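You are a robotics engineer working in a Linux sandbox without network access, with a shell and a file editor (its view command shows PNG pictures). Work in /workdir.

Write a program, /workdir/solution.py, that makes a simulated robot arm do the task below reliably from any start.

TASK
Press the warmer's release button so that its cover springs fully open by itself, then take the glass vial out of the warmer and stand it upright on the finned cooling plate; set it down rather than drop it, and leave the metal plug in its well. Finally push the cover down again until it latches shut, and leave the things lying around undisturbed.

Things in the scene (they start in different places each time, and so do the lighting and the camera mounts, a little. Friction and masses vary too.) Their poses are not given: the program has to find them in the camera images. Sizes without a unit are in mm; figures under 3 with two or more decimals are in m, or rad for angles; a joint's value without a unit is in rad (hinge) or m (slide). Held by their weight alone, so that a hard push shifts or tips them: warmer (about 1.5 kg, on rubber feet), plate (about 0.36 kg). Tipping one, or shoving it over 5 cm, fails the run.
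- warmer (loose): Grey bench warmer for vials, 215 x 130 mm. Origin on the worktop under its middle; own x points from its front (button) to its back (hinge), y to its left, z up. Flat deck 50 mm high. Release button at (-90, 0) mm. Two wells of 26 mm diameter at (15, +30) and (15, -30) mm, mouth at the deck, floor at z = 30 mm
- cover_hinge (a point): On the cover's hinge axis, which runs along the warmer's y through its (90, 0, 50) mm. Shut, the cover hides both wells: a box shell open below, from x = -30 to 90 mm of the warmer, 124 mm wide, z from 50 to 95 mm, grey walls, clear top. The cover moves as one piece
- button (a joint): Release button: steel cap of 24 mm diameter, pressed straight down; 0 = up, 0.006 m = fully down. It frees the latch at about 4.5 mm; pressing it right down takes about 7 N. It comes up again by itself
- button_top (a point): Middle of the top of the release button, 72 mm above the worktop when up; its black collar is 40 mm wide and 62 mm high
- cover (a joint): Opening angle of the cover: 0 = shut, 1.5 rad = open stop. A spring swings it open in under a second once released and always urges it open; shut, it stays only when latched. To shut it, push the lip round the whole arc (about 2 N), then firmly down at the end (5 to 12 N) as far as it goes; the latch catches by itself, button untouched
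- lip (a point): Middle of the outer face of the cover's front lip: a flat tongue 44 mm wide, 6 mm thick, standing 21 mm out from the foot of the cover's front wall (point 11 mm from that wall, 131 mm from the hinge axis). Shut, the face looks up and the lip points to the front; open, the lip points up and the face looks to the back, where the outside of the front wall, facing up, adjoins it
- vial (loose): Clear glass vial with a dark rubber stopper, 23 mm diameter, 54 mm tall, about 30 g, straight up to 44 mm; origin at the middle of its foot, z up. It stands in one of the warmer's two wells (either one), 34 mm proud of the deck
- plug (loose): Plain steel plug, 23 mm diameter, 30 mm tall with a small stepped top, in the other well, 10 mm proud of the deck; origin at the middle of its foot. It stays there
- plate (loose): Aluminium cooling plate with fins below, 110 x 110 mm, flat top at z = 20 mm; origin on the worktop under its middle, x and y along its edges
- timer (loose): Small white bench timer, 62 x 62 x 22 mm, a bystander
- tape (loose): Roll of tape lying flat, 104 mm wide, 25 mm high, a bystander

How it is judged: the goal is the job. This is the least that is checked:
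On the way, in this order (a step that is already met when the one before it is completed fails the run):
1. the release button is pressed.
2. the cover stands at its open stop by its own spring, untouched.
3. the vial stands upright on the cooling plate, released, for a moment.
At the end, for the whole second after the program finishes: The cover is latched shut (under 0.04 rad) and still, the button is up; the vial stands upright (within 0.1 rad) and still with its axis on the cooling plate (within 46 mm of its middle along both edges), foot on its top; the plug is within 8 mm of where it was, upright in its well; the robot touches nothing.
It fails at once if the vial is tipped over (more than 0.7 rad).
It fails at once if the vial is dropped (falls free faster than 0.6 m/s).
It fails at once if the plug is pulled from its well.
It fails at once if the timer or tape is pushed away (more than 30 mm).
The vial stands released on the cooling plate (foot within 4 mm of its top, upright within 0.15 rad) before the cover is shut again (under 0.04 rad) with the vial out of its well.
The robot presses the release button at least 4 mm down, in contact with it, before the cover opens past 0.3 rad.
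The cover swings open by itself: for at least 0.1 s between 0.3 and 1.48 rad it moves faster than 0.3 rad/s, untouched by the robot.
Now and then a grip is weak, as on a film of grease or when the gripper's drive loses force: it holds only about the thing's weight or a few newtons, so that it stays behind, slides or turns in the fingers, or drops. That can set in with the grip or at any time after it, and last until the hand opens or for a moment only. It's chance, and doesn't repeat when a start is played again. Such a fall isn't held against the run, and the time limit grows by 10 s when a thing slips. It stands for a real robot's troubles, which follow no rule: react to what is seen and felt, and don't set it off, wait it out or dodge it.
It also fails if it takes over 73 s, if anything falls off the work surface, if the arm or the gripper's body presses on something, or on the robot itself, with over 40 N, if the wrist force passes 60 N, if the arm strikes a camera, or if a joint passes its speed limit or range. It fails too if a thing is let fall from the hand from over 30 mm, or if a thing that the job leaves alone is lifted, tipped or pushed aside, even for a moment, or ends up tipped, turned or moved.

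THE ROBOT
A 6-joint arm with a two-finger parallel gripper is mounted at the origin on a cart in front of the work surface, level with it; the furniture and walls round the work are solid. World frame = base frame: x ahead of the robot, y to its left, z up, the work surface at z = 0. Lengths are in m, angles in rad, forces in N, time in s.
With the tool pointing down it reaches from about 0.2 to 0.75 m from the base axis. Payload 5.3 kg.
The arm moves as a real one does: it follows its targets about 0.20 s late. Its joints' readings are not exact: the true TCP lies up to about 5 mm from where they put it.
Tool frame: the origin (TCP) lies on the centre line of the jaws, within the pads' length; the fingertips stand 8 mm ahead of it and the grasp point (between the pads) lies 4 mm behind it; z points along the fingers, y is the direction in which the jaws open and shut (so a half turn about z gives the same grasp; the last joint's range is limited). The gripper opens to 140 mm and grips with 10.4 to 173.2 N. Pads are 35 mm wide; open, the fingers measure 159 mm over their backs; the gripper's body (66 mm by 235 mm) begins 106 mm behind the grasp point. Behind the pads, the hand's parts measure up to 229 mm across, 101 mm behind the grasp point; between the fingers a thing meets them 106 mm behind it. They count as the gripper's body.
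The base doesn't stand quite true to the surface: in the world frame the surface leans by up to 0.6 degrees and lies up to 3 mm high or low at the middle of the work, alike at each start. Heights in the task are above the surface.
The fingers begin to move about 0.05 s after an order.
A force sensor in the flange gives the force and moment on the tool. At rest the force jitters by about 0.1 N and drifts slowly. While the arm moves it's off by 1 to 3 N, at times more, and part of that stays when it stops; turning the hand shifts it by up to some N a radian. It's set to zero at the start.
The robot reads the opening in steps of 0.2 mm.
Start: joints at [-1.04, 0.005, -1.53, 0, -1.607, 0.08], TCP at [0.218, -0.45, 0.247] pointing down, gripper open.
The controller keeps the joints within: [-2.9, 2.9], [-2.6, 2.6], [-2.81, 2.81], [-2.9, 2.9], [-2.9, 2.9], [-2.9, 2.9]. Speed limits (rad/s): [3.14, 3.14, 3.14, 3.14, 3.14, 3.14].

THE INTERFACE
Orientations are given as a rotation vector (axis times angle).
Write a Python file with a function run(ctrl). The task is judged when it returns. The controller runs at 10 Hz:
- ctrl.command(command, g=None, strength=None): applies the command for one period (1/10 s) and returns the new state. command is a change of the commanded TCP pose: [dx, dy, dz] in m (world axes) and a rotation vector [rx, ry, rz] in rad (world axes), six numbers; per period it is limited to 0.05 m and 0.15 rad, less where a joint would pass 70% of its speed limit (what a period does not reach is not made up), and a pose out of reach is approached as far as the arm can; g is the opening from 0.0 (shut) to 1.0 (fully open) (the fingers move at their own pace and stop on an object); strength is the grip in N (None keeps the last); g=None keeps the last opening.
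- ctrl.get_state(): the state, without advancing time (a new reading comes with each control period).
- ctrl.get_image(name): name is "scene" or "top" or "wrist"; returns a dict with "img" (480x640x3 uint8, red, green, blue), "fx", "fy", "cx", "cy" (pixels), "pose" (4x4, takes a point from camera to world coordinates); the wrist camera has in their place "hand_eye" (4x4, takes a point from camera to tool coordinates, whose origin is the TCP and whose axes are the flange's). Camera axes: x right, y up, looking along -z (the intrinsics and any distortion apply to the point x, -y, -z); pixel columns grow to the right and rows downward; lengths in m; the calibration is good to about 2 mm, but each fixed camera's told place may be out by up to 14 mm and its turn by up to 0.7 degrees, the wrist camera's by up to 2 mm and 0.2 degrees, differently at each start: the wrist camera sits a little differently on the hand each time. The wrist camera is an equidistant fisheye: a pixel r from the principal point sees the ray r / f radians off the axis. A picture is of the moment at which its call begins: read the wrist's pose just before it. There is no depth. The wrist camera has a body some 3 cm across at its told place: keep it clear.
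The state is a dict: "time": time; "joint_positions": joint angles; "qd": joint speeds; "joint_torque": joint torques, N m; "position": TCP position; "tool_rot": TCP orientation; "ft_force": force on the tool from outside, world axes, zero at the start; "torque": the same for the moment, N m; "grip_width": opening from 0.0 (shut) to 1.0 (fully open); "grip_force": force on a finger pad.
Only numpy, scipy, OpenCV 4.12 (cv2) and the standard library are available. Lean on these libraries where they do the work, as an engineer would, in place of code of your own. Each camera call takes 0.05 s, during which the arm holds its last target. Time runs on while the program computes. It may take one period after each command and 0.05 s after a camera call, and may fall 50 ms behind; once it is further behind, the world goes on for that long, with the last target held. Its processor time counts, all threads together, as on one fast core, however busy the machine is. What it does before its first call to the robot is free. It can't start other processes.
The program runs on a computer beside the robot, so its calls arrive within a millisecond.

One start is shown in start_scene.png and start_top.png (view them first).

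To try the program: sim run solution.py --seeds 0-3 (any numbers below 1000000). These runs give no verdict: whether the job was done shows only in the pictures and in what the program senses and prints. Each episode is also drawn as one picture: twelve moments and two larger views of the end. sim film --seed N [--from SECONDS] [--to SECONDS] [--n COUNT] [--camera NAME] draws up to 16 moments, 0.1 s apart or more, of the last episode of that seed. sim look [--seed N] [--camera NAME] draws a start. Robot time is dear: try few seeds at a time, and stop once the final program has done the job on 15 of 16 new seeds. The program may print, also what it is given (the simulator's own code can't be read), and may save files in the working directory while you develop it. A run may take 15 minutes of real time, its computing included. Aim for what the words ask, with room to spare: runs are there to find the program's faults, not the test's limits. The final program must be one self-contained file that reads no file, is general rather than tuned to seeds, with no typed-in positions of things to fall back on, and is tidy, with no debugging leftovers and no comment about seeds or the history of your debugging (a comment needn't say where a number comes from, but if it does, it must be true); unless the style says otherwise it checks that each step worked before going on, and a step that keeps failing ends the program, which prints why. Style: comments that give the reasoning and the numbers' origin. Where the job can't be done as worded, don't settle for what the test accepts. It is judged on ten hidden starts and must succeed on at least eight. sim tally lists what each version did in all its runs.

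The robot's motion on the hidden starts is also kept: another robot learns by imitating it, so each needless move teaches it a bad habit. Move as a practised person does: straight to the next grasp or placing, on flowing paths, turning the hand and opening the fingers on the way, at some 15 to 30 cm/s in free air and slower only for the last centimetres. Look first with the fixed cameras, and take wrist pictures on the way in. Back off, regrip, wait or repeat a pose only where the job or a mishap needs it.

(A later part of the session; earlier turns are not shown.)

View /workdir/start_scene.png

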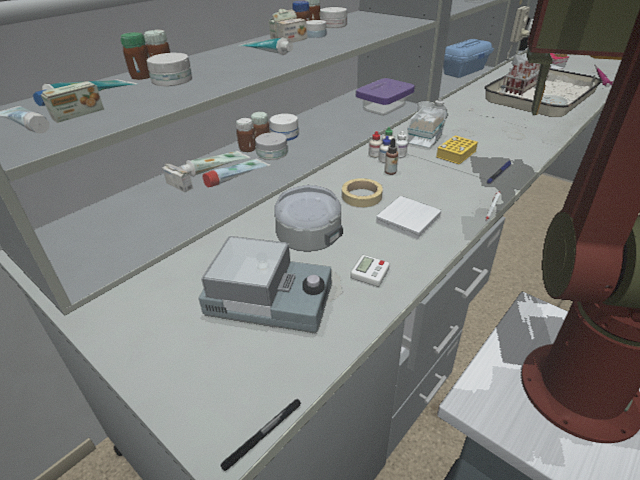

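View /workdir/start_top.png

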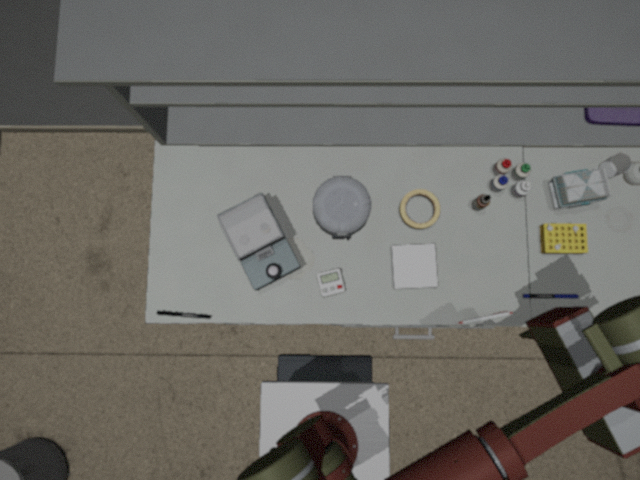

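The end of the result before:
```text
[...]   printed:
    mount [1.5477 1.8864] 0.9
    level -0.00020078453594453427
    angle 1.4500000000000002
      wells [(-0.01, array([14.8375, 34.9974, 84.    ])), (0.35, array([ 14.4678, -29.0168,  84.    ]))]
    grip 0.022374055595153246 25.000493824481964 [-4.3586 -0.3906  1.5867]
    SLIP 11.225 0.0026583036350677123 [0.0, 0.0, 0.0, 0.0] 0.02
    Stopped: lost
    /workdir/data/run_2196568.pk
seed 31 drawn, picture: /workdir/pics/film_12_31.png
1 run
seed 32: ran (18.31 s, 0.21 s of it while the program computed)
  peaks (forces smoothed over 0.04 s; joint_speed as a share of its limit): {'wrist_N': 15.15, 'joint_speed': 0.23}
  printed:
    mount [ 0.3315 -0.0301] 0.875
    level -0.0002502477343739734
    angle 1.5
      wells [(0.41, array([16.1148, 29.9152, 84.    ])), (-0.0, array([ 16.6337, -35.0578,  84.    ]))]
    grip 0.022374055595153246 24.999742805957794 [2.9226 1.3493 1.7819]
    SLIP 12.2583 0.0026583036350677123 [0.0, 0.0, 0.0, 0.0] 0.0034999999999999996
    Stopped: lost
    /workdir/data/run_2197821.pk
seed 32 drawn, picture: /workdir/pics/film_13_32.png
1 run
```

```bash
cd /workdir; python3 - <<'E'
import pickle,cv2,numpy as np
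rows=[]
for f in('2195756','2196568','2197821'):
    log,sh=pickle.load(open(f'data/run_{f}.pk','rb'));print(len(sh))
    rows.append(np.hstack([sh[i][2]['img'][:400,:,::-1] for i in(-5,-4,-2)]))
cv2.imwrite('m.png',np.vstack(rows))
E
```

View /workdir/m.png

```text
24
25
28
```

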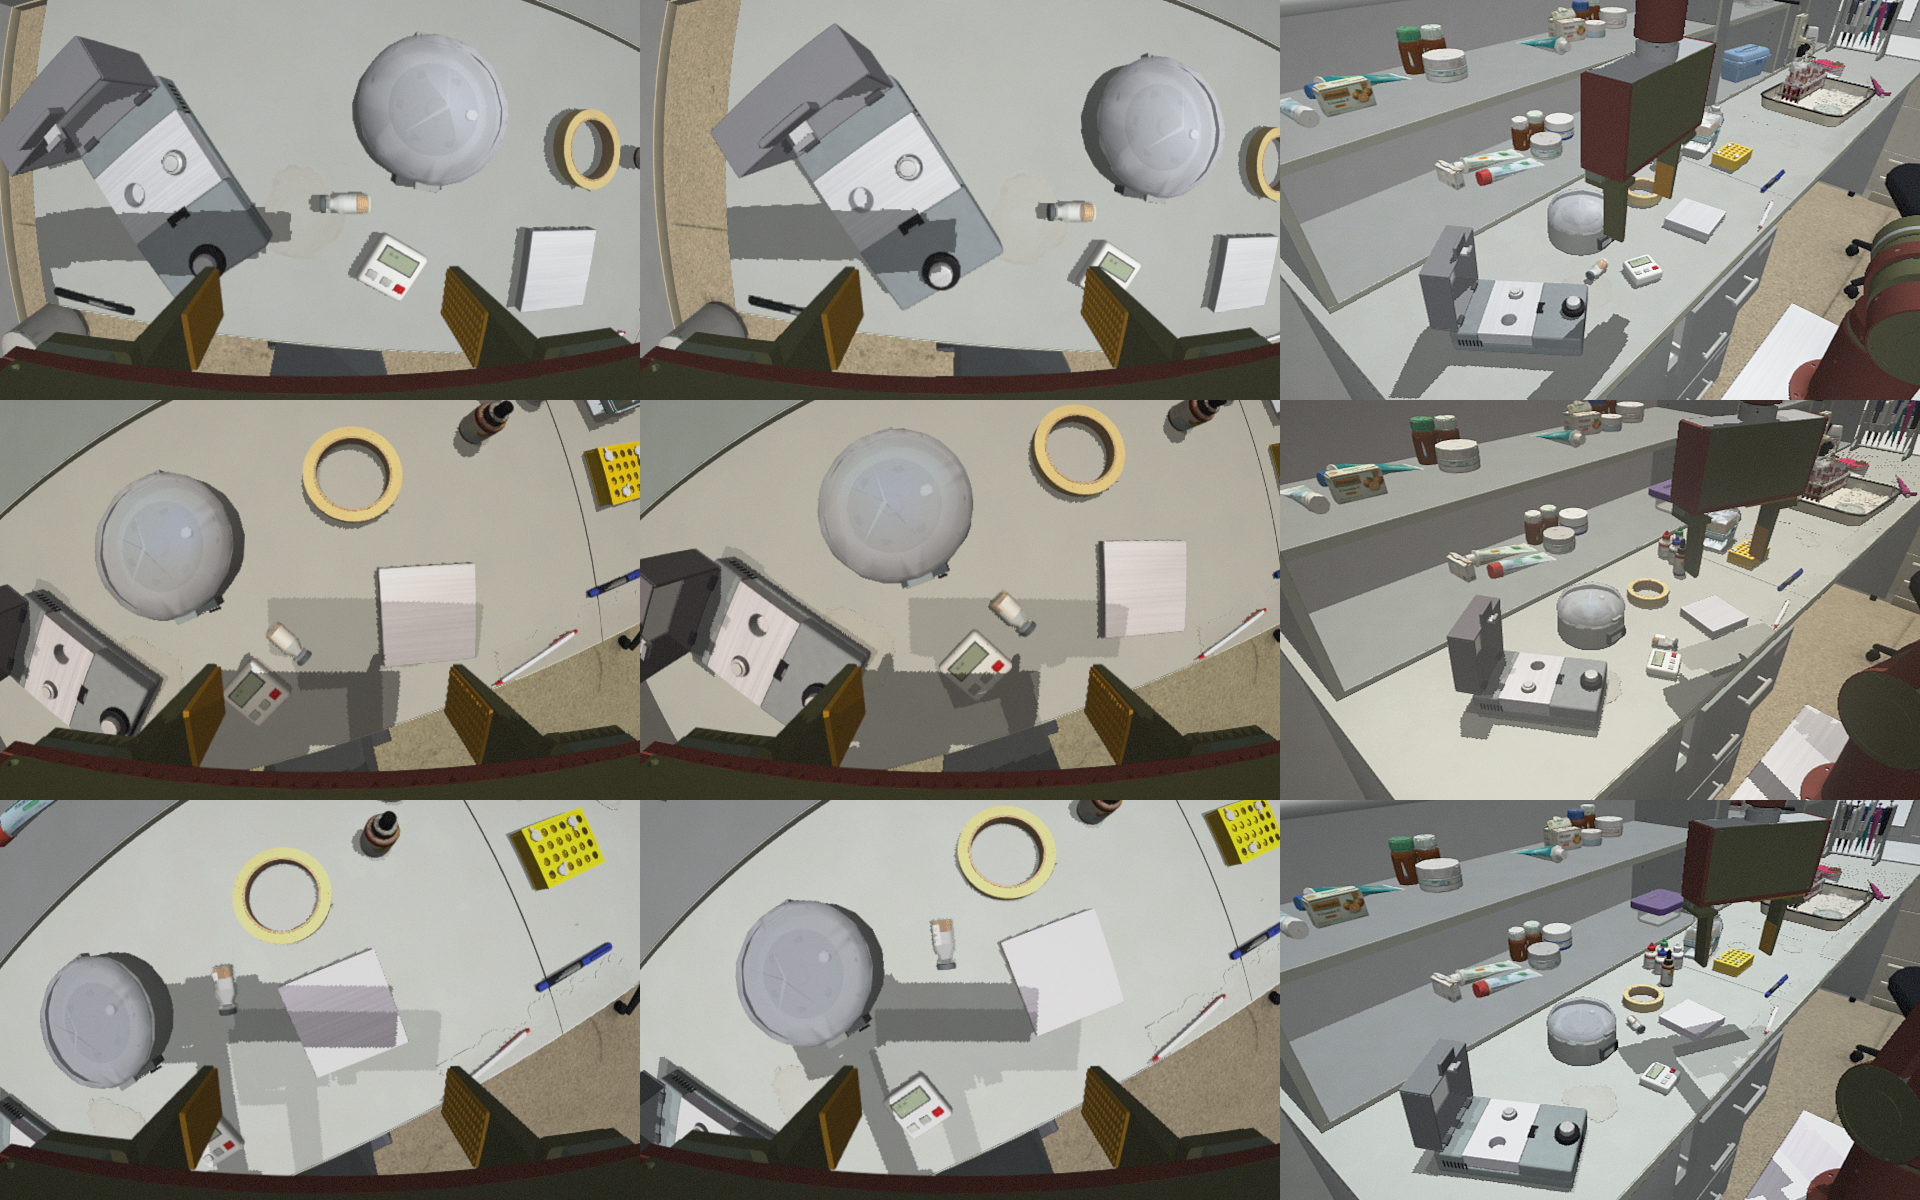

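```bash
cd /workdir; cat > dev/v.py <<'E'
import sys,pickle;sys.path.insert(0,'.')
from solution import *
rows=[]
for f,px in(('2195756',(345,203)),('2196568',(289,243)),('2197821',(225,188))):
    log,sh=pickle.load(open(f'data/run_{f}.pk','rb'));r=[];c=None
    for i in(-5,-4,-3):
        v=WristView(sh[i][2],sh[i][1],np.zeros(3))
        if c is None:
            p,G=v.plan((.45,0),.0115,(.25,.4),.001);k=np.linalg.norm(v.project(G)-px,axis=-1);c=G[np.unravel_index(k.argmin(),k.shape)];print(c)
        p,G=v.plan(c,.0115,(.05,.05),.0002);r.append((np.exp(p)-10).clip(0,255).astype(np.uint8)[::-1,::-1,::-1])
    rows.append(np.hstack(r))
cv2.imwrite('m.png',np.vstack(rows))
E
python3 dev/v.py
cat > dev/kin.py <<'E'
import pickle,glob,numpy as np
from scipy.spatial.transform import Rotation as R
from scipy.optimize import least_squares
def fk(q,p,frames=False):
    d1,a1,L2,e3,L3,off,off2,L6=p
    T=np.eye(3);o=np.array([0,0,d1]);P=[]
    rot=lambda ax,a:R.from_rotvec(np.array(ax)*a).as_matrix()
    T=rot([0,0,1],q[0]);o=o+T@[a1,0,0];P.append(o)
    T=T@rot([0,1,0],S[0]*q[1]);o=o+T@[0,0,L2];P.append(o)
    T=T@rot([0,1,0],S[1]*q[2]);o=o+T@[e3,off,L3];P.append(o)
    T=T@rot([0,0,1],S[2]*q[3]);o=o+T@[0,off2,0];P.append(o)
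    T=T@rot([0,1,0],S[3]*q[4]);T=T@rot([0,0,1],S[4]*q[5]+S[5]*np.pi);o=o+T@[0,0,L6];P.append(o)
    return (o,T,P) if frames else (o,T)
if __name__=='__main__':
    D=[st for f in glob.glob('data/run_219*.pk')[:5] for _,_,_,st in pickle.load(open(f,'rb'))[0][::12]]
    import itertools
    best=min(itertools.product((1,-1),(1,-1),(1,-1),(1,-1),(1,-1),(0,1)),key=lambda s:(globals().__setitem__('S',s),sum(np.abs(fk(d['joint_positions'],np.ones(8))[1]-R.from_rotvec(d['tool_rot']).as_matrix()).sum() for d in D[::3]))[1])
    S=best;print(S,max(np.abs(fk(d['joint_positions'],np.ones(8))[1]-R.from_rotvec(d['tool_rot']).as_matrix()).max() for d in D))
    r=least_squares(lambda p:np.concatenate([fk(d['joint_positions'],p)[0]-d['position'] for d in D]),[.2,0,.4,0,.5,0,0,.35]);print(list(r.x.round(4)),np.abs(r.fun).max())
E
python3 dev/kin.py
```

View /workdir/m.png

```text
[0.478  0.03   0.0115]
[ 0.44   -0.116   0.0115]
[ 0.543  -0.174   0.0115]
(1, -1, 1, -1, 1, 1) 8.881784197001252e-16
[np.float64(0.2521), np.float64(0.0), np.float64(0.3975), np.float64(-0.0), np.float64(0.4966), np.float64(0.0148), np.float64(-0.0548), np.float64(0.4209)] 4.8883674885757955e-11
```

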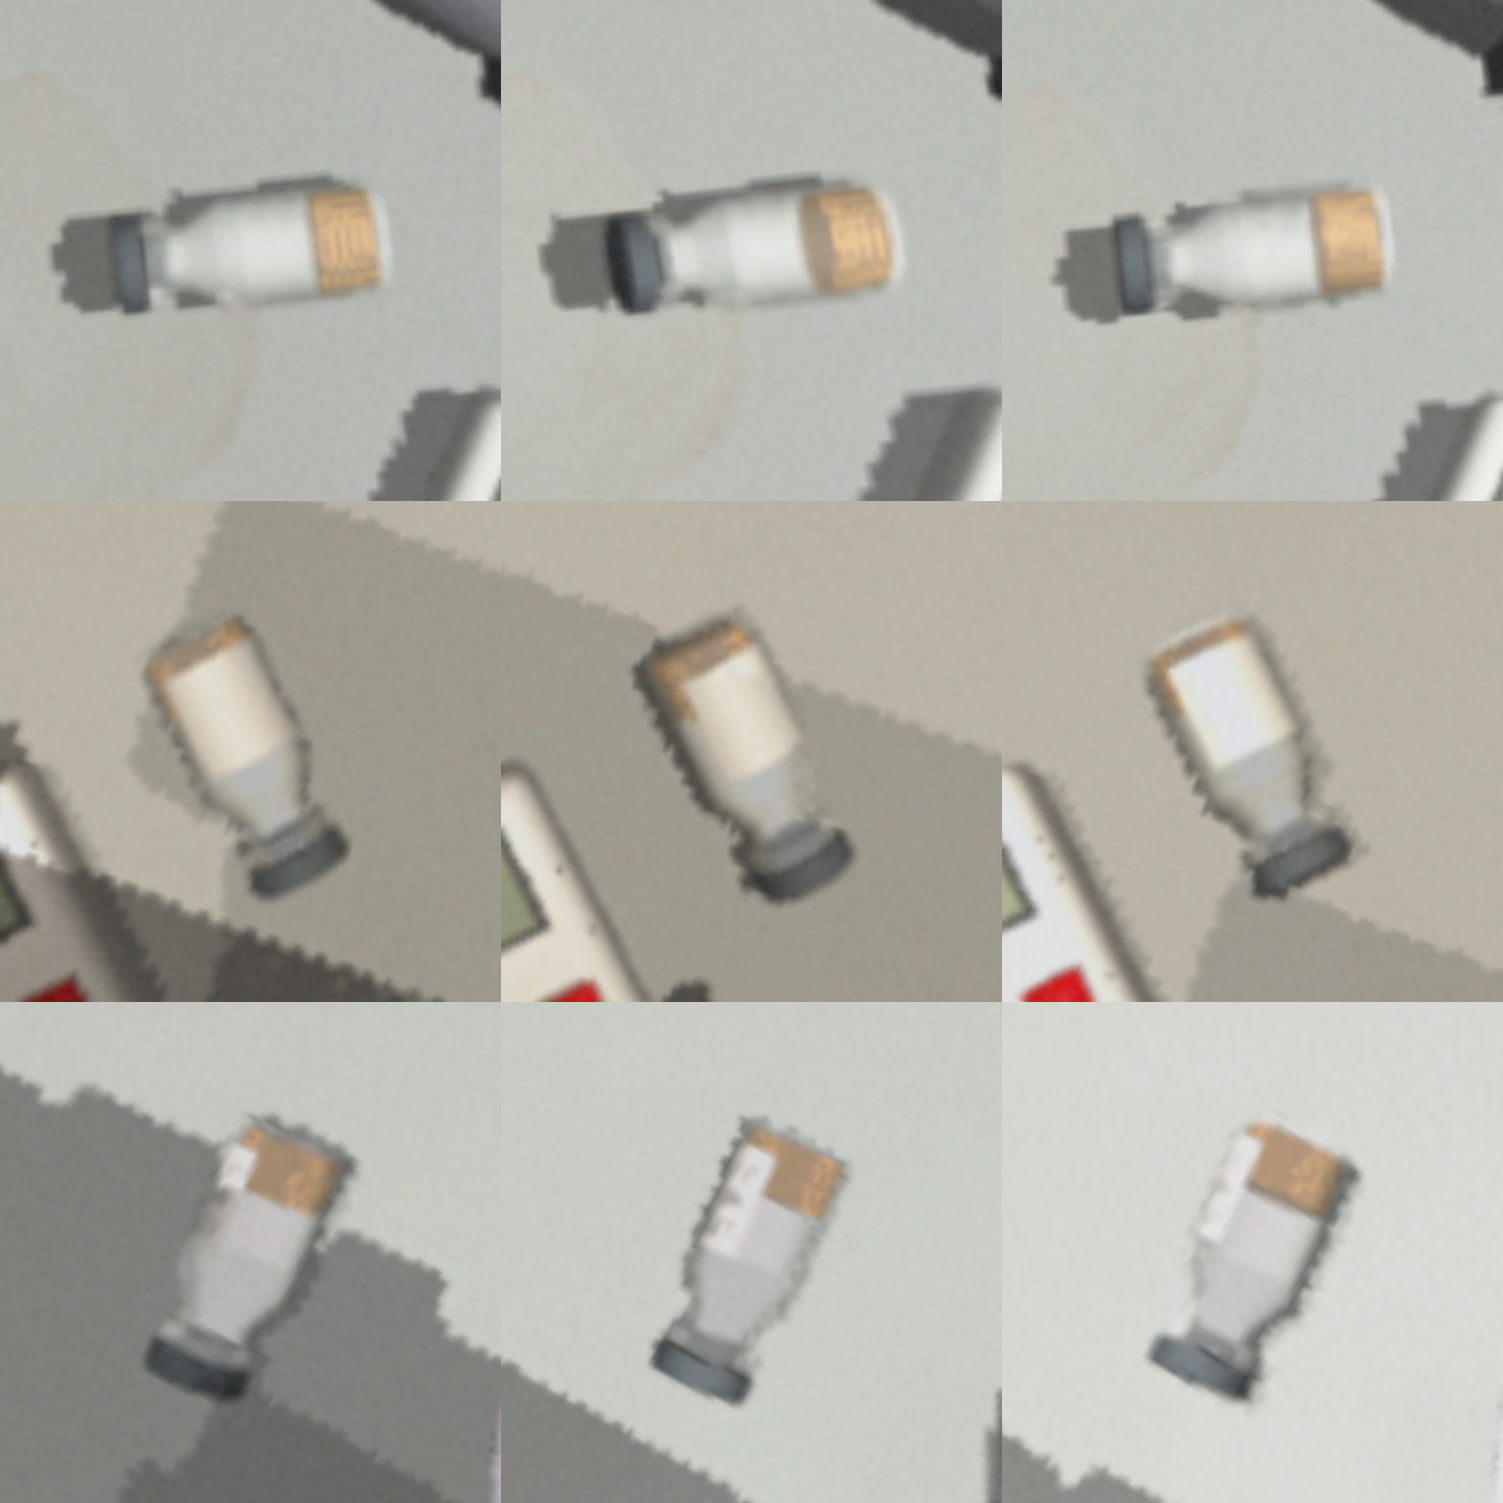

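```bash
cd /workdir; PYTHONPATH=dev python3 - <<'E'
from ed import *
between("def stopper_near","def pose_from_button",'''def stopper_near(view, top, radius):
    """The best place in view for the top of an upright vial's stopper, and its score."""
    steps = np.linspace(-radius, radius, 17 if radius < 0.01 else 71)
    tops = top + np.stack(np.broadcast_arrays(steps[:, None], steps[None], 0.0), -1).reshape(-1, 3)
    scores = stopper_scores(view, tops) * view.sees(view.project(tops))
    return tops[scores.argmax()], scores.max()


def lying_scores(view, middle, z, half, step, directions):
    """For each direction (foot to stopper) and place of its middle, how well a vial lying with
    its axis at height z fits. In pictures it has a dark stopper 51 mm from the foot, a pale
    shoulder, and amber liquid, of which the label leaves at least the lowest 5 mm showing."""
    border = round(0.04 / step)
    picture, grid = view.plan(middle, z, (half + border * step,) * 2, step)
    picture = cv2.GaussianBlur(picture, (0, 0), MM / step)
    grey, amber = picture.mean(-1), picture[..., 0] - picture[..., 2]
    hidden = ~view.sees(view.project(grid).reshape(-1, 2)).reshape(grey.shape)
    size = len(grey) - 2 * border
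    scores = []
    for direction in directions:
        def at(plane, *spots):
            cells = (np.array(spots) * MM - [VIAL_HEIGHT / 2, 0]) @ about_z(direction)[:2, :2].T / step
            return np.array([plane[i:i + size, j:j + size] for i, j in np.rint(cells).astype(int) + border])

        stopper = at(grey, (51, -6), (51, 0), (51, 6)).max(0)
        shoulder = at(grey, (42, 0), (35, 0)).mean(0) - stopper
        surround = at(grey, (51, -14), (51, 14), (59, 0)).mean(0) - stopper
        liquid = (at(amber, (3.5, -6), (3.5, 0), (3.5, 6)).min(0)
                  - at(amber, (-6, 0), (4, -17), (4, 17), (33, 0)).max(0))
        cues = np.clip([shoulder, surround, liquid], 0, 0.8)
        scores.append(np.cbrt(cues.prod(0)) * ~at(hidden, (51, 0), (3.5, 0)).any(0))
    return np.array(scores), grid[border:-border, border:-border]


''')
sub('''        return cv2.remap(self.clear, pixels[None].astype(np.float32), None, cv2.INTER_NEAREST)[0] > 0
''','''        cols, rows = np.clip(np.rint(pixels).astype(int), 0, np.array(self.clear.shape[::-1]) - 1).T
        return self.clear[rows, cols] > 0
''')
save()
E
cat > dev/t3.py <<'E'
import sys,pickle,glob,time;sys.path.insert(0,'.')
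from solution import *
np.set_printoptions(precision=4,suppress=True)
D=np.arange(0,2*np.pi,np.pi/32)
def test(sh,i,c):
    v=WristView(sh[i][2],sh[i][1],np.zeros(3));t=time.time()
    s,G=lying_scores(v,c,.0115,.2,.0015,D);k,a,b=np.unravel_index(s.argmax(),s.shape);t=time.time()-t
    sec=s[:,np.linalg.norm(G-G[a,b],axis=-1)>.03].max()
    d=D[k]+np.linspace(-.2,.2,17);s2,G2=lying_scores(v,G[a,b],.0115,.012,.0005,d);k2,a2,b2=np.unravel_index(s2.argmax(),s2.shape)
    up=[round(float(stopper_near(v,np.r_[c[:2],z+.054],.07)[1]),2) for z in(0,.02,.05)]
    print(i,G[a,b],'%.2f score %.2f second %.2f t %.2f'%(D[k],s.max(),sec,t),G2[a2,b2],'%.2f %.2f'%(d[k2],s2.max()),up)
for f in('2195756','2196568','2197821'):
    log,sh=pickle.load(open(f'data/run_{f}.pk','rb'))
    for i in(-5,-4,-3): test(sh,i,sh[-5][1]['position'])
for f in('2191629','2191633','2191951','2192657'):
    log,sh=pickle.load(open(f'data/run_{f}.pk','rb'))
    for i in(3,5,7,9,-8,-6,-4): test(sh,i,np.array([.45,sh[i][1]['position'][1]]))
E
python3 dev/t3.py
cat > dev/t4.py <<'E'
import sys;sys.path[:0]=['.','dev']
from solution import *
import kin;kin.S=(1,-1,1,-1,1,1);P=[.2521,0,.3975,0,.4966,.0148,-.0548,.4209]
np.set_printoptions(precision=2,suppress=True)
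def ik(pose,q):
    R=orientation(pose).as_matrix();p=tcp(pose)
    def f(q):
        o,T=kin.fk(q,P);return np.r_[o-p,.3*Rotation.from_matrix(T@R.T).as_rotvec()]
    r=least_squares(f,q,method='lm');return r.x,np.abs(r.fun).max()
def path(ws):
    q=np.array([0,0,-1.5,0,-1.6,0]);q,_=ik(ws[0],q);Q=[q];rate=0
    for a,b in zip(ws,ws[1:]):
        L=np.linalg.norm((b-a)[:6]*[1,1,1,.3,.3,.3]);n=int(L/.04)+1
        for u in np.arange(1,n+1)/n:
            q2,e=ik(a+(b-a)*u,q);rate=max(rate,np.abs(q2-q).max()/(L/n/.28));q=q2;Q.append(q);assert e<1e-4
    Q=np.array(Q);return Q.min(0),Q.max(0),rate
print(orientation(hand((0,0,0),0,pitch=.3)).apply([0,0,1]))
for v in((.38,0),(.55,-.15),(.45,.15)):
  az=np.arctan2(v[1],v[0])
  for h in(-2.7,-1.5,0,1.5,2.7):
    for pl in((.36,-.16),(.46,-.35)):
      H=np.arctan2(pl[1],pl[0])+1.6
      lo,hi,r=path([hand((*v,.2),az),hand((*v,.08),az+h,pitch=.3),hand((*v,.01),az+h,pitch=.3),hand((*v,.16),az+h,pitch=.3),hand((*pl,.16),H,pitch=.3-np.pi/2),hand((*pl,.047),H,pitch=.3-np.pi/2),hand((*pl,.16),H,pitch=.3-np.pi/2),hand((.55,.3,.24),-1.0,roll=.12)])
      print(v,h,pl,lo,hi,'%.1f'%r)
E
python3 dev/t4.py
```

```text
-5 [0.4783 0.0331 0.0115] 1.67 score 0.43 second 0.39 t 0.48 [0.4783 0.0331 0.0115] 1.59 0.44 [0.33, 0.28, 0.21]
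-4 [0.4783 0.0316 0.0115] 1.67 score 0.60 second 0.42 t 0.24 [0.4768 0.0316 0.0115] 1.67 0.63 [0.37, 0.35, 0.32]
-3 [0.4768 0.0316 0.0115] 1.67 score 0.45 second 0.40 t 0.25 [0.4763 0.0326 0.0115] 1.72 0.47 [0.36, 0.3, 0.23]
-5 [ 0.4132 -0.069   0.0115] 0.29 score 0.40 second 0.34 t 0.88 [ 0.4127 -0.069   0.0115] 0.32 0.42 [0.21, 0.24, 0.21]
-4 [ 0.4387 -0.1155  0.0115] 3.53 score 0.35 second 0.27 t 0.34 [ 0.4387 -0.117   0.0115] 3.48 0.36 [0.23, 0.22, 0.22]
-3 [ 0.3967 -0.054   0.0115] 4.42 score 0.32 second 0.29 t 0.32 [ 0.3962 -0.0545  0.0115] 4.44 0.33 [0.18, 0.16, 0.22]
-5 [ 0.5415 -0.1726  0.0115] 2.75 score 0.47 second 0.19 t 0.20 [ 0.541  -0.1721  0.0115] 2.72 0.47 [0.18, 0.17, 0.17]
-4 [ 0.5415 -0.1741  0.0115] 2.75 score 0.41 second 0.34 t 0.28 [ 0.541  -0.1731  0.0115] 2.65 0.42 [0.18, 0.18, 0.19]
-3 [ 0.5415 -0.1741  0.0115] 2.75 score 0.40 second 0.17 t 0.26 [ 0.542  -0.1736  0.0115] 2.72 0.41 [0.15, 0.16, 0.16]
3 [ 0.63   -0.3887  0.0115] 0.10 score 0.41 second 0.24 t 0.28 [ 0.629  -0.3892  0.0115] 0.10 0.45 [0.14, 0.15, 0.15]
5 [ 0.4155 -0.0294  0.0115] 5.99 score 0.22 second 0.14 t 0.16 [ 0.4155 -0.0284  0.0115] 6.04 0.24 [0.14, 0.17, 0.16]
7 [ 0.567  -0.2555  0.0115] 5.20 score 0.16 second 0.11 t 0.19 [ 0.5675 -0.2555  0.0115] 5.20 0.18 [0.26, 0.26, 0.2]
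9 [ 0.414  -0.0306  0.0115] 0.10 score 0.33 second 0.21 t 0.14 [ 0.414  -0.0311  0.0115] 0.10 0.32 [0.28, 0.3, 0.26]
-8 [ 0.5415 -0.2701  0.0115] 3.04 score 0.22 second 0.14 t 0.16 [ 0.542  -0.2701  0.0115] 3.04 0.23 [0.46, 0.44, 0.38]
-6 [ 0.5355 -0.2347  0.0115] 3.44 score 0.32 second 0.18 t 0.22 [ 0.5345 -0.2352  0.0115] 3.41 0.34 [0.23, 0.23, 0.18]
-4 [ 0.4245 -0.0063  0.0115] 1.08 score 0.17 second 0.11 t 0.17 [ 0.425  -0.0058  0.0115] 1.10 0.18 [0.2, 0.15, 0.13]
3 [ 0.63   -0.3894  0.0115] 0.10 score 0.44 second 0.19 t 0.17 [ 0.63   -0.3889  0.0115] 0.10 0.47 [0.07, 0.07, 0.09]
5 [ 0.3975 -0.0476  0.0115] 0.20 score 0.32 second 0.09 t 0.18 [ 0.397  -0.0501  0.0115] 0.10 0.35 [0.21, 0.22, 0.19]
7 [ 0.396  -0.0554  0.0115] 0.10 score 0.29 second 0.20 t 0.15 [ 0.3955 -0.0554  0.0115] 0.10 0.34 [0.27, 0.26, 0.23]
9 [0.4725 0.253  0.0115] 4.42 score 0.20 second 0.19 t 0.14 [0.4725 0.2535 0.0115] 4.39 0.23 [0.27, 0.28, 0.29]
-8 [ 0.621  -0.3008  0.0115] 4.81 score 0.25 second 0.15 t 0.19 [ 0.622  -0.2998  0.0115] 4.81 0.26 [0.37, 0.4, 0.37]
-6 [ 0.5745 -0.2211  0.0115] 4.12 score 0.31 second 0.29 t 0.19 [ 0.574  -0.2246  0.0115] 4.25 0.32 [0.23, 0.24, 0.22]
-4 [ 0.3915 -0.0613  0.0115] 0.00 score 0.26 second 0.14 t 0.20 [ 0.3915 -0.0618  0.0115] 0.00 0.31 [0.18, 0.19, 0.18]
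3 [ 0.63   -0.3888  0.0115] 0.10 score 0.58 second 0.24 t 0.20 [ 0.6295 -0.3863  0.0115] -0.00 0.65 [0.22, 0.21, 0.19]
5 [ 0.3855 -0.054   0.0115] 3.73 score 0.26 second 0.17 t 0.20 [ 0.389  -0.052   0.0115] 3.88 0.26 [0.14, 0.16, 0.19]
7 [ 0.396  -0.0615  0.0115] 5.99 score 0.21 second 0.14 t 0.19 [ 0.3955 -0.061   0.0115] 6.01 0.19 [0.27, 0.26, 0.23]
9 [0.4695 0.2121 0.0115] 4.32 score 0.36 second 0.19 t 0.18 [0.4695 0.2121 0.0115] 4.34 0.37 [0.26, 0.26, 0.23]
-8 [ 0.348  -0.4282  0.0115] 0.10 score 0.20 second 0.20 t 0.18 [ 0.348  -0.4272  0.0115] 0.05 0.23 [0.41, 0.46, 0.39]
-6 [ 0.594  -0.2162  0.0115] 1.87 score 0.18 second 0.14 t 0.19 [ 0.595  -0.2137  0.0115] 1.77 0.22 [0.18, 0.2, 0.26]
-4 [ 0.3855 -0.0422  0.0115] 3.83 score 0.21 second 0.13 t 0.22 [ 0.3855 -0.0422  0.0115] 3.80 0.21 [0.23, 0.27, 0.26]
3 [ 0.633  -0.388   0.0115] 0.00 score 0.44 second 0.21 t 0.19 [ 0.633  -0.387   0.0115] -0.02 0.55 [0.17, 0.31, 0.28]
5 [ 0.402  -0.0325  0.0115] 4.12 score 0.30 second 0.15 t 0.27 [ 0.402  -0.034   0.0115] 4.10 0.29 [0.17, 0.2, 0.2]
7 [ 0.4005 -0.0373  0.0115] 4.12 score 0.28 second 0.15 t 0.21 [ 0.4    -0.0383  0.0115] 4.10 0.31 [0.22, 0.22, 0.23]
9 [0.5115 0.1908 0.0115] 4.32 score 0.34 second 0.29 t 0.16 [0.512  0.1898 0.0115] 4.29 0.36 [0.18, 0.21, 0.25]
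-8 [ 0.585  -0.2048  0.0115] 6.19 score 0.28 second 0.22 t 0.18 [ 0.5795 -0.2063  0.0115] 6.34 0.32 [0.49, 0.49, 0.38]
-6 [ 0.591  -0.2059  0.0115] 5.99 score 0.13 second 0.12 t 0.14 [ 0.5915 -0.2059  0.0115] 5.96 0.16 [0.45, 0.44, 0.43]
-4 [ 0.363  -0.0549  0.0115] 2.85 score 0.30 second 0.29 t 0.17 [ 0.3625 -0.0549  0.0115] 2.85 0.31 [0.19, 0.19, 0.19]
[-0.3  -0.   -0.96]
(0.38, 0) -2.7 (0.36, -0.16) [-1.36 -1.31 -2.62 -0.47 -1.97 -2.6 ] [ 0.61  0.7  -1.33  0.94 -0.96  2.63] 4.5
(0.38, 0) -2.7 (0.46, -0.35) [-1.31 -0.8  -2.45 -0.42 -1.96 -2.34] [ 0.56  0.96 -1.19  1.04 -0.79  2.63] 3.5
(0.38, 0) -1.5 (0.36, -0.16) [-1.27 -1.01 -2.45 -0.29 -1.97 -2.6 ] [ 0.61  0.7  -1.33  0.94 -0.97  1.56] 3.3
(0.38, 0) -1.5 (0.46, -0.35) [-1.27 -0.68 -2.3  -0.25 -1.96 -2.34] [ 0.56  0.96 -1.19  1.01 -0.89  1.56] 2.7
(0.38, 0) 0 (0.36, -0.16) [-1.18 -0.94 -2.42 -0.29 -1.97 -2.6 ] [ 0.61  0.7  -1.33  0.94 -0.97  1.56] 3.3
(0.38, 0) 0 (0.46, -0.35) [-1.24 -0.68 -2.29 -0.25 -1.96 -2.34] [ 0.56  0.96 -1.19  1.01 -0.89  1.56] 2.7
(0.38, 0) 1.5 (0.36, -0.16) [-1.18 -0.94 -2.42 -0.29 -1.97 -2.6 ] [ 0.61  0.7  -1.33  0.94 -0.97  1.56] 3.3
(0.38, 0) 1.5 (0.46, -0.35) [-1.24 -0.68 -2.29 -0.28 -1.96 -2.34] [ 0.56  0.96 -1.19  1.01 -0.89  1.56] 2.7
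(0.38, 0) 2.7 (0.36, -0.16) [-1.18 -0.94 -2.48 -0.29 -1.97 -2.6 ] [ 0.61  0.7  -1.33  0.94 -0.97  1.56] 3.3
(0.38, 0) 2.7 (0.46, -0.35) [-1.24 -0.68 -2.48 -0.25 -1.98 -2.45] [ 0.56  0.96 -1.17  1.01 -0.89  1.56] 2.7
(0.55, -0.15) -2.7 (0.36, -0.16) [-1.31 -0.99 -2.53 -0.46 -1.97 -2.6 ] [ 0.61  0.7  -1.33  0.97 -0.85  2.63] 3.6
(0.55, -0.15) -2.7 (0.46, -0.35) [-1.29 -0.68 -2.32 -0.44 -1.96 -2.34] [ 0.56  0.96 -1.19  1.06 -0.63  2.63] 3.5
(0.55, -0.15) -1.5 (0.36, -0.16) [-1.25 -0.94 -2.42 -0.29 -1.97 -2.6 ] [ 0.61  0.7  -1.33  0.94 -0.96  1.56] 3.3
(0.55, -0.15) -1.5 (0.46, -0.35) [-1.26 -0.68 -2.29 -0.25 -1.96 -2.34] [ 0.56  0.96 -1.19  1.01 -0.84  1.56] 2.7
(0.55, -0.15) 0 (0.36, -0.16) [-1.18 -0.94 -2.42 -0.29 -1.97 -2.6 ] [ 0.61  0.7  -1.09  0.94 -0.97  1.56] 3.3
(0.55, -0.15) 0 (0.46, -0.35) [-1.24 -0.68 -2.29 -0.25 -1.96 -2.34] [ 0.56  0.96 -1.09  1.01 -0.89  1.56] 2.7
(0.55, -0.15) 1.5 (0.36, -0.16) [-1.18 -0.94 -2.42 -0.3  -1.97 -2.6 ] [ 0.61  0.7  -1.33  0.94 -0.97  1.56] 3.3
(0.55, -0.15) 1.5 (0.46, -0.35) [-1.24 -0.68 -2.29 -0.3  -1.96 -2.34] [ 0.56  0.96 -1.19  1.01 -0.89  1.56] 2.7
(0.55, -0.15) 2.7 (0.36, -0.16) [-1.18 -0.94 -2.42 -0.29 -1.97 -2.6 ] [ 0.61  0.7  -1.33  0.94 -0.84  1.56] 3.3
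(0.55, -0.15) 2.7 (0.46, -0.35) [-1.24 -0.68 -2.29 -0.25 -1.97 -2.44] [ 0.56  0.96 -1.05  1.01 -0.84  1.56] 2.7
(0.45, 0.15) -2.7 (0.36, -0.16) [-1.29 -1.26 -2.62 -0.48 -1.97 -2.6 ] [ 0.61  0.7  -1.33  0.94 -0.87  2.62] 4.4
(0.45, 0.15) -2.7 (0.46, -0.35) [-1.27 -0.8  -2.45 -0.43 -1.96 -2.34] [ 0.56  0.96 -1.19  1.03 -0.79  2.62] 3.6
(0.45, 0.15) -1.5 (0.36, -0.16) [-1.21 -0.95 -2.44 -0.29 -1.97 -2.6 ] [ 0.61  0.7  -1.33  0.94 -0.97  1.56] 3.3
(0.45, 0.15) -1.5 (0.46, -0.35) [-1.24 -0.68 -2.29 -0.25 -1.96 -2.34] [ 0.56  0.96 -1.19  1.01 -0.89  1.56] 2.7
(0.45, 0.15) 0 (0.36, -0.16) [-1.18 -0.94 -2.42 -0.29 -1.97 -2.6 ] [ 0.61  0.7  -1.33  0.94 -0.97  1.56] 3.3
(0.45, 0.15) 0 (0.46, -0.35) [-1.24 -0.68 -2.29 -0.25 -1.96 -2.34] [ 0.56  0.96 -1.19  1.01 -0.89  1.56] 2.7
(0.45, 0.15) 1.5 (0.36, -0.16) [-1.18 -0.94 -2.42 -0.3  -1.97 -2.6 ] [ 0.65  0.7  -1.33  0.94 -0.97  1.56] 3.3
(0.45, 0.15) 1.5 (0.46, -0.35) [-1.24 -0.68 -2.29 -0.3  -1.96 -2.34] [ 0.65  0.96 -1.19  1.01 -0.89  1.56] 2.7
(0.45, 0.15) 2.7 (0.36, -0.16) [-1.18 -0.94 -2.42 -0.29 -1.97 -2.6 ] [ 0.61  0.7  -1.33  0.94 -0.86  1.56] 3.3
(0.45, 0.15) 2.7 (0.46, -0.35) [-1.24 -0.68 -2.29 -0.25 -1.98 -2.43] [ 0.61  0.96 -1.18  1.01 -0.86  1.56] 2.7
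```

```bash
cd /workdir; PYTHONPATH=dev python3 - <<'E'
from ed import *
sub('''    grey, amber = picture.mean(-1), picture[..., 0] - picture[..., 2]
''','''    grey, amber = picture.mean(-1), amberness(picture)
''')
between("        stopper = at(grey","        scores.append(np.cbrt",'''        stopper = at(grey, (51, -6), (51, 0), (51, 6)).max(0)
        pale = at(grey, (41, 0), (33, 0), (22, 0), (12, 0), (4, 0)).min(0) - stopper
        surround = at(grey, (51, -14), (51, 14), (59, 0)).mean(0) - stopper
        liquid = (at(amber, (3.5, -6), (3.5, 0), (3.5, 6)).min(0)
                  - at(amber, (-6, 0), (4, -17), (4, 17), (33, 0), (51, 0)).max(0))
        cues = np.clip([pale, surround, liquid], 0, 0.6)
''')
sub("def lying_scores(",'''def amberness(log_colour):
    """High only where red is above green and green above blue: not for red, yellow or grey."""
    return 2 * np.minimum(log_colour[..., 0] - log_colour[..., 1], log_colour[..., 1] - log_colour[..., 2])


def shows_liquid(view, foot):
    """Whether there is amber where the liquid of a vial standing at foot would be."""
    pixels = view.project(foot + MM * np.vstack([circle((0, 0, z), 7, count=12)[:, 0] for z in (4, 15)]))
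    amber = amberness(np.log(view.sample(pixels[None])[0] + 10))
    return np.sum((amber > 0.3) & view.sees(pixels)) >= 3


def lying_scores(''')
save()
E
sed -i 's/    up=.*/    up=[(round(float(s),2),bool(shows_liquid(v,p-[0,0,.054]))) for p,s in [stopper_near(v,np.r_[c[:2],z+.054],.07) for z in(0,.02,.05)]]/' dev/t3.py; python3 dev/t3.py
```

```text
-5 [0.4783 0.0331 0.0115] 1.67 score 0.42 second 0.37 t 0.49 [0.4788 0.0331 0.0115] 1.69 0.42 [(0.33, False), (0.28, False), (0.21, False)]
-4 [0.4783 0.0316 0.0115] 1.67 score 0.49 second 0.36 t 0.44 [0.4793 0.0326 0.0115] 1.67 0.50 [(0.37, False), (0.35, False), (0.32, False)]
-3 [0.4783 0.0331 0.0115] 1.67 score 0.43 second 0.36 t 0.20 [0.4773 0.0326 0.0115] 1.77 0.44 [(0.36, False), (0.3, False), (0.23, False)]
-5 [ 0.4387 -0.1155  0.0115] 3.44 score 0.33 second 0.17 t 0.26 [ 0.4382 -0.1155  0.0115] 3.49 0.34 [(0.21, False), (0.24, False), (0.21, False)]
-4 [ 0.4357 -0.1155  0.0115] 3.63 score 0.32 second 0.13 t 0.27 [ 0.4377 -0.1175  0.0115] 3.51 0.34 [(0.23, False), (0.22, False), (0.22, False)]
-3 [ 0.4402 -0.117   0.0115] 3.63 score 0.27 second 0.13 t 0.22 [ 0.4392 -0.1155  0.0115] 3.46 0.29 [(0.18, False), (0.16, False), (0.22, False)]
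-5 [ 0.5415 -0.1726  0.0115] 2.75 score 0.41 second 0.13 t 0.31 [ 0.541  -0.1716  0.0115] 2.75 0.42 [(0.18, False), (0.17, False), (0.17, False)]
-4 [ 0.54   -0.1726  0.0115] 2.65 score 0.30 second 0.13 t 0.18 [ 0.5425 -0.1731  0.0115] 2.75 0.31 [(0.18, False), (0.18, False), (0.19, False)]
-3 [ 0.54   -0.1741  0.0115] 2.75 score 0.29 second 0.11 t 0.15 [ 0.54   -0.1731  0.0115] 2.65 0.31 [(0.15, False), (0.16, False), (0.16, False)]
3 [ 0.549  -0.2087  0.0115] 2.95 score 0.20 second 0.14 t 0.17 [ 0.5485 -0.2097  0.0115] 3.00 0.24 [(0.14, False), (0.15, False), (0.15, False)]
5 [ 0.4935 -0.0369  0.0115] 5.99 score 0.15 second 0.13 t 0.17 [ 0.492  -0.0389  0.0115] 5.96 0.16 [(0.14, False), (0.17, False), (0.16, False)]
7 [ 0.5715 -0.26    0.0115] 5.40 score 0.11 second 0.11 t 0.14 [ 0.5675 -0.2555  0.0115] 5.22 0.13 [(0.26, False), (0.26, False), (0.2, False)]
9 [0.492  0.2364 0.0115] 4.61 score 0.21 second 0.14 t 0.17 [0.4915 0.2369 0.0115] 4.64 0.21 [(0.28, False), (0.3, False), (0.26, False)]
-8 [ 0.543  -0.2701  0.0115] 3.04 score 0.18 second 0.10 t 0.15 [ 0.542  -0.2701  0.0115] 3.07 0.19 [(0.46, True), (0.44, True), (0.38, True)]
-6 [ 0.5355 -0.2347  0.0115] 3.44 score 0.27 second 0.11 t 0.17 [ 0.535  -0.2357  0.0115] 3.39 0.30 [(0.23, False), (0.23, False), (0.18, False)]
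-4 [ 0.414  -0.0303  0.0115] 0.00 score 0.14 second 0.13 t 0.16 [ 0.414  -0.0303  0.0115] -0.02 0.13 [(0.2, False), (0.15, False), (0.13, False)]
3 [ 0.63   -0.3894  0.0115] 0.10 score 0.22 second 0.14 t 0.21 [ 0.63   -0.3879  0.0115] 0.07 0.23 [(0.07, False), (0.07, False), (0.09, False)]
5 [ 0.303  -0.1376  0.0115] 2.45 score 0.12 second 0.11 t 0.17 [ 0.3025 -0.1391  0.0115] 2.38 0.14 [(0.21, False), (0.22, False), (0.19, False)]
7 [ 0.3915 -0.0509  0.0115] 3.44 score 0.15 second 0.13 t 0.16 [ 0.3925 -0.0499  0.0115] 3.46 0.16 [(0.27, False), (0.26, False), (0.23, False)]
9 [0.471  0.256  0.0115] 4.42 score 0.20 second 0.17 t 0.16 [0.4725 0.253  0.0115] 4.39 0.22 [(0.27, False), (0.28, False), (0.29, False)]
-8 [ 0.615  -0.3008  0.0115] 5.60 score 0.22 second 0.16 t 0.15 [ 0.6145 -0.3003  0.0115] 5.62 0.25 [(0.37, True), (0.4, True), (0.37, True)]
-6 [ 0.576  -0.2226  0.0115] 4.12 score 0.24 second 0.20 t 0.14 [ 0.575  -0.2226  0.0115] 4.12 0.24 [(0.23, False), (0.24, False), (0.22, False)]
-4 [ 0.3945 -0.0568  0.0115] 0.10 score 0.14 second 0.13 t 0.18 [ 0.3945 -0.0578  0.0115] 0.10 0.19 [(0.18, False), (0.19, False), (0.18, False)]
3 [ 0.3885 -0.5088  0.0115] 2.95 score 0.12 second 0.12 t 0.21 [ 0.3885 -0.5088  0.0115] 2.97 0.13 [(0.22, False), (0.21, False), (0.19, False)]
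5 [ 0.534  -0.051   0.0115] 2.85 score 0.16 second 0.14 t 0.22 [ 0.5345 -0.051   0.0115] 2.82 0.16 [(0.14, False), (0.16, False), (0.19, False)]
7 [0.483  0.084  0.0115] 2.65 score 0.15 second 0.15 t 0.21 [0.4835 0.0835 0.0115] 2.63 0.15 [(0.27, False), (0.26, False), (0.23, False)]
9 [0.4695 0.2121 0.0115] 4.32 score 0.31 second 0.18 t 0.21 [0.468  0.2116 0.0115] 4.34 0.31 [(0.26, False), (0.26, False), (0.23, False)]
-8 [ 0.6375 -0.3787  0.0115] 4.61 score 0.18 second 0.13 t 0.20 [ 0.6385 -0.3787  0.0115] 4.66 0.20 [(0.41, True), (0.46, True), (0.39, True)]
-6 [ 0.5205 -0.1067  0.0115] 0.98 score 0.15 second 0.14 t 0.19 [ 0.52   -0.1052  0.0115] 1.03 0.17 [(0.18, False), (0.2, False), (0.26, False)]
-4 [ 0.3855 -0.0332  0.0115] 0.10 score 0.14 second 0.11 t 0.19 [ 0.385  -0.0342  0.0115] 0.10 0.09 [(0.23, False), (0.27, False), (0.26, False)]
3 [ 0.573  -0.418   0.0115] 0.69 score 0.15 second 0.14 t 0.19 [ 0.5725 -0.417   0.0115] 0.71 0.15 [(0.17, False), (0.31, False), (0.28, False)]
5 [ 0.309  -0.169   0.0115] 2.55 score 0.13 second 0.13 t 0.15 [ 0.308  -0.166   0.0115] 2.50 0.13 [(0.17, False), (0.2, False), (0.2, False)]
7 [0.489  0.1292 0.0115] 1.47 score 0.17 second 0.14 t 0.16 [0.4925 0.1272 0.0115] 1.65 0.16 [(0.22, False), (0.22, False), (0.23, False)]
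9 [0.5115 0.1908 0.0115] 4.32 score 0.30 second 0.28 t 0.18 [0.512  0.1888 0.0115] 4.29 0.31 [(0.18, False), (0.21, False), (0.25, False)]
-8 [ 0.5205 -0.1088  0.0115] 0.98 score 0.15 second 0.14 t 0.17 [ 0.52   -0.1068  0.0115] 1.01 0.16 [(0.49, True), (0.49, True), (0.38, True)]
-6 [ 0.519  -0.1024  0.0115] 0.98 score 0.14 second 0.12 t 0.18 [ 0.517  -0.0954  0.0115] 1.06 0.15 [(0.45, True), (0.44, True), (0.43, True)]
-4 [0.318  0.0306 0.0115] 3.14 score 0.13 second 0.11 t 0.15 [0.318  0.0311 0.0115] 3.14 0.14 [(0.19, False), (0.19, False), (0.19, False)]
```

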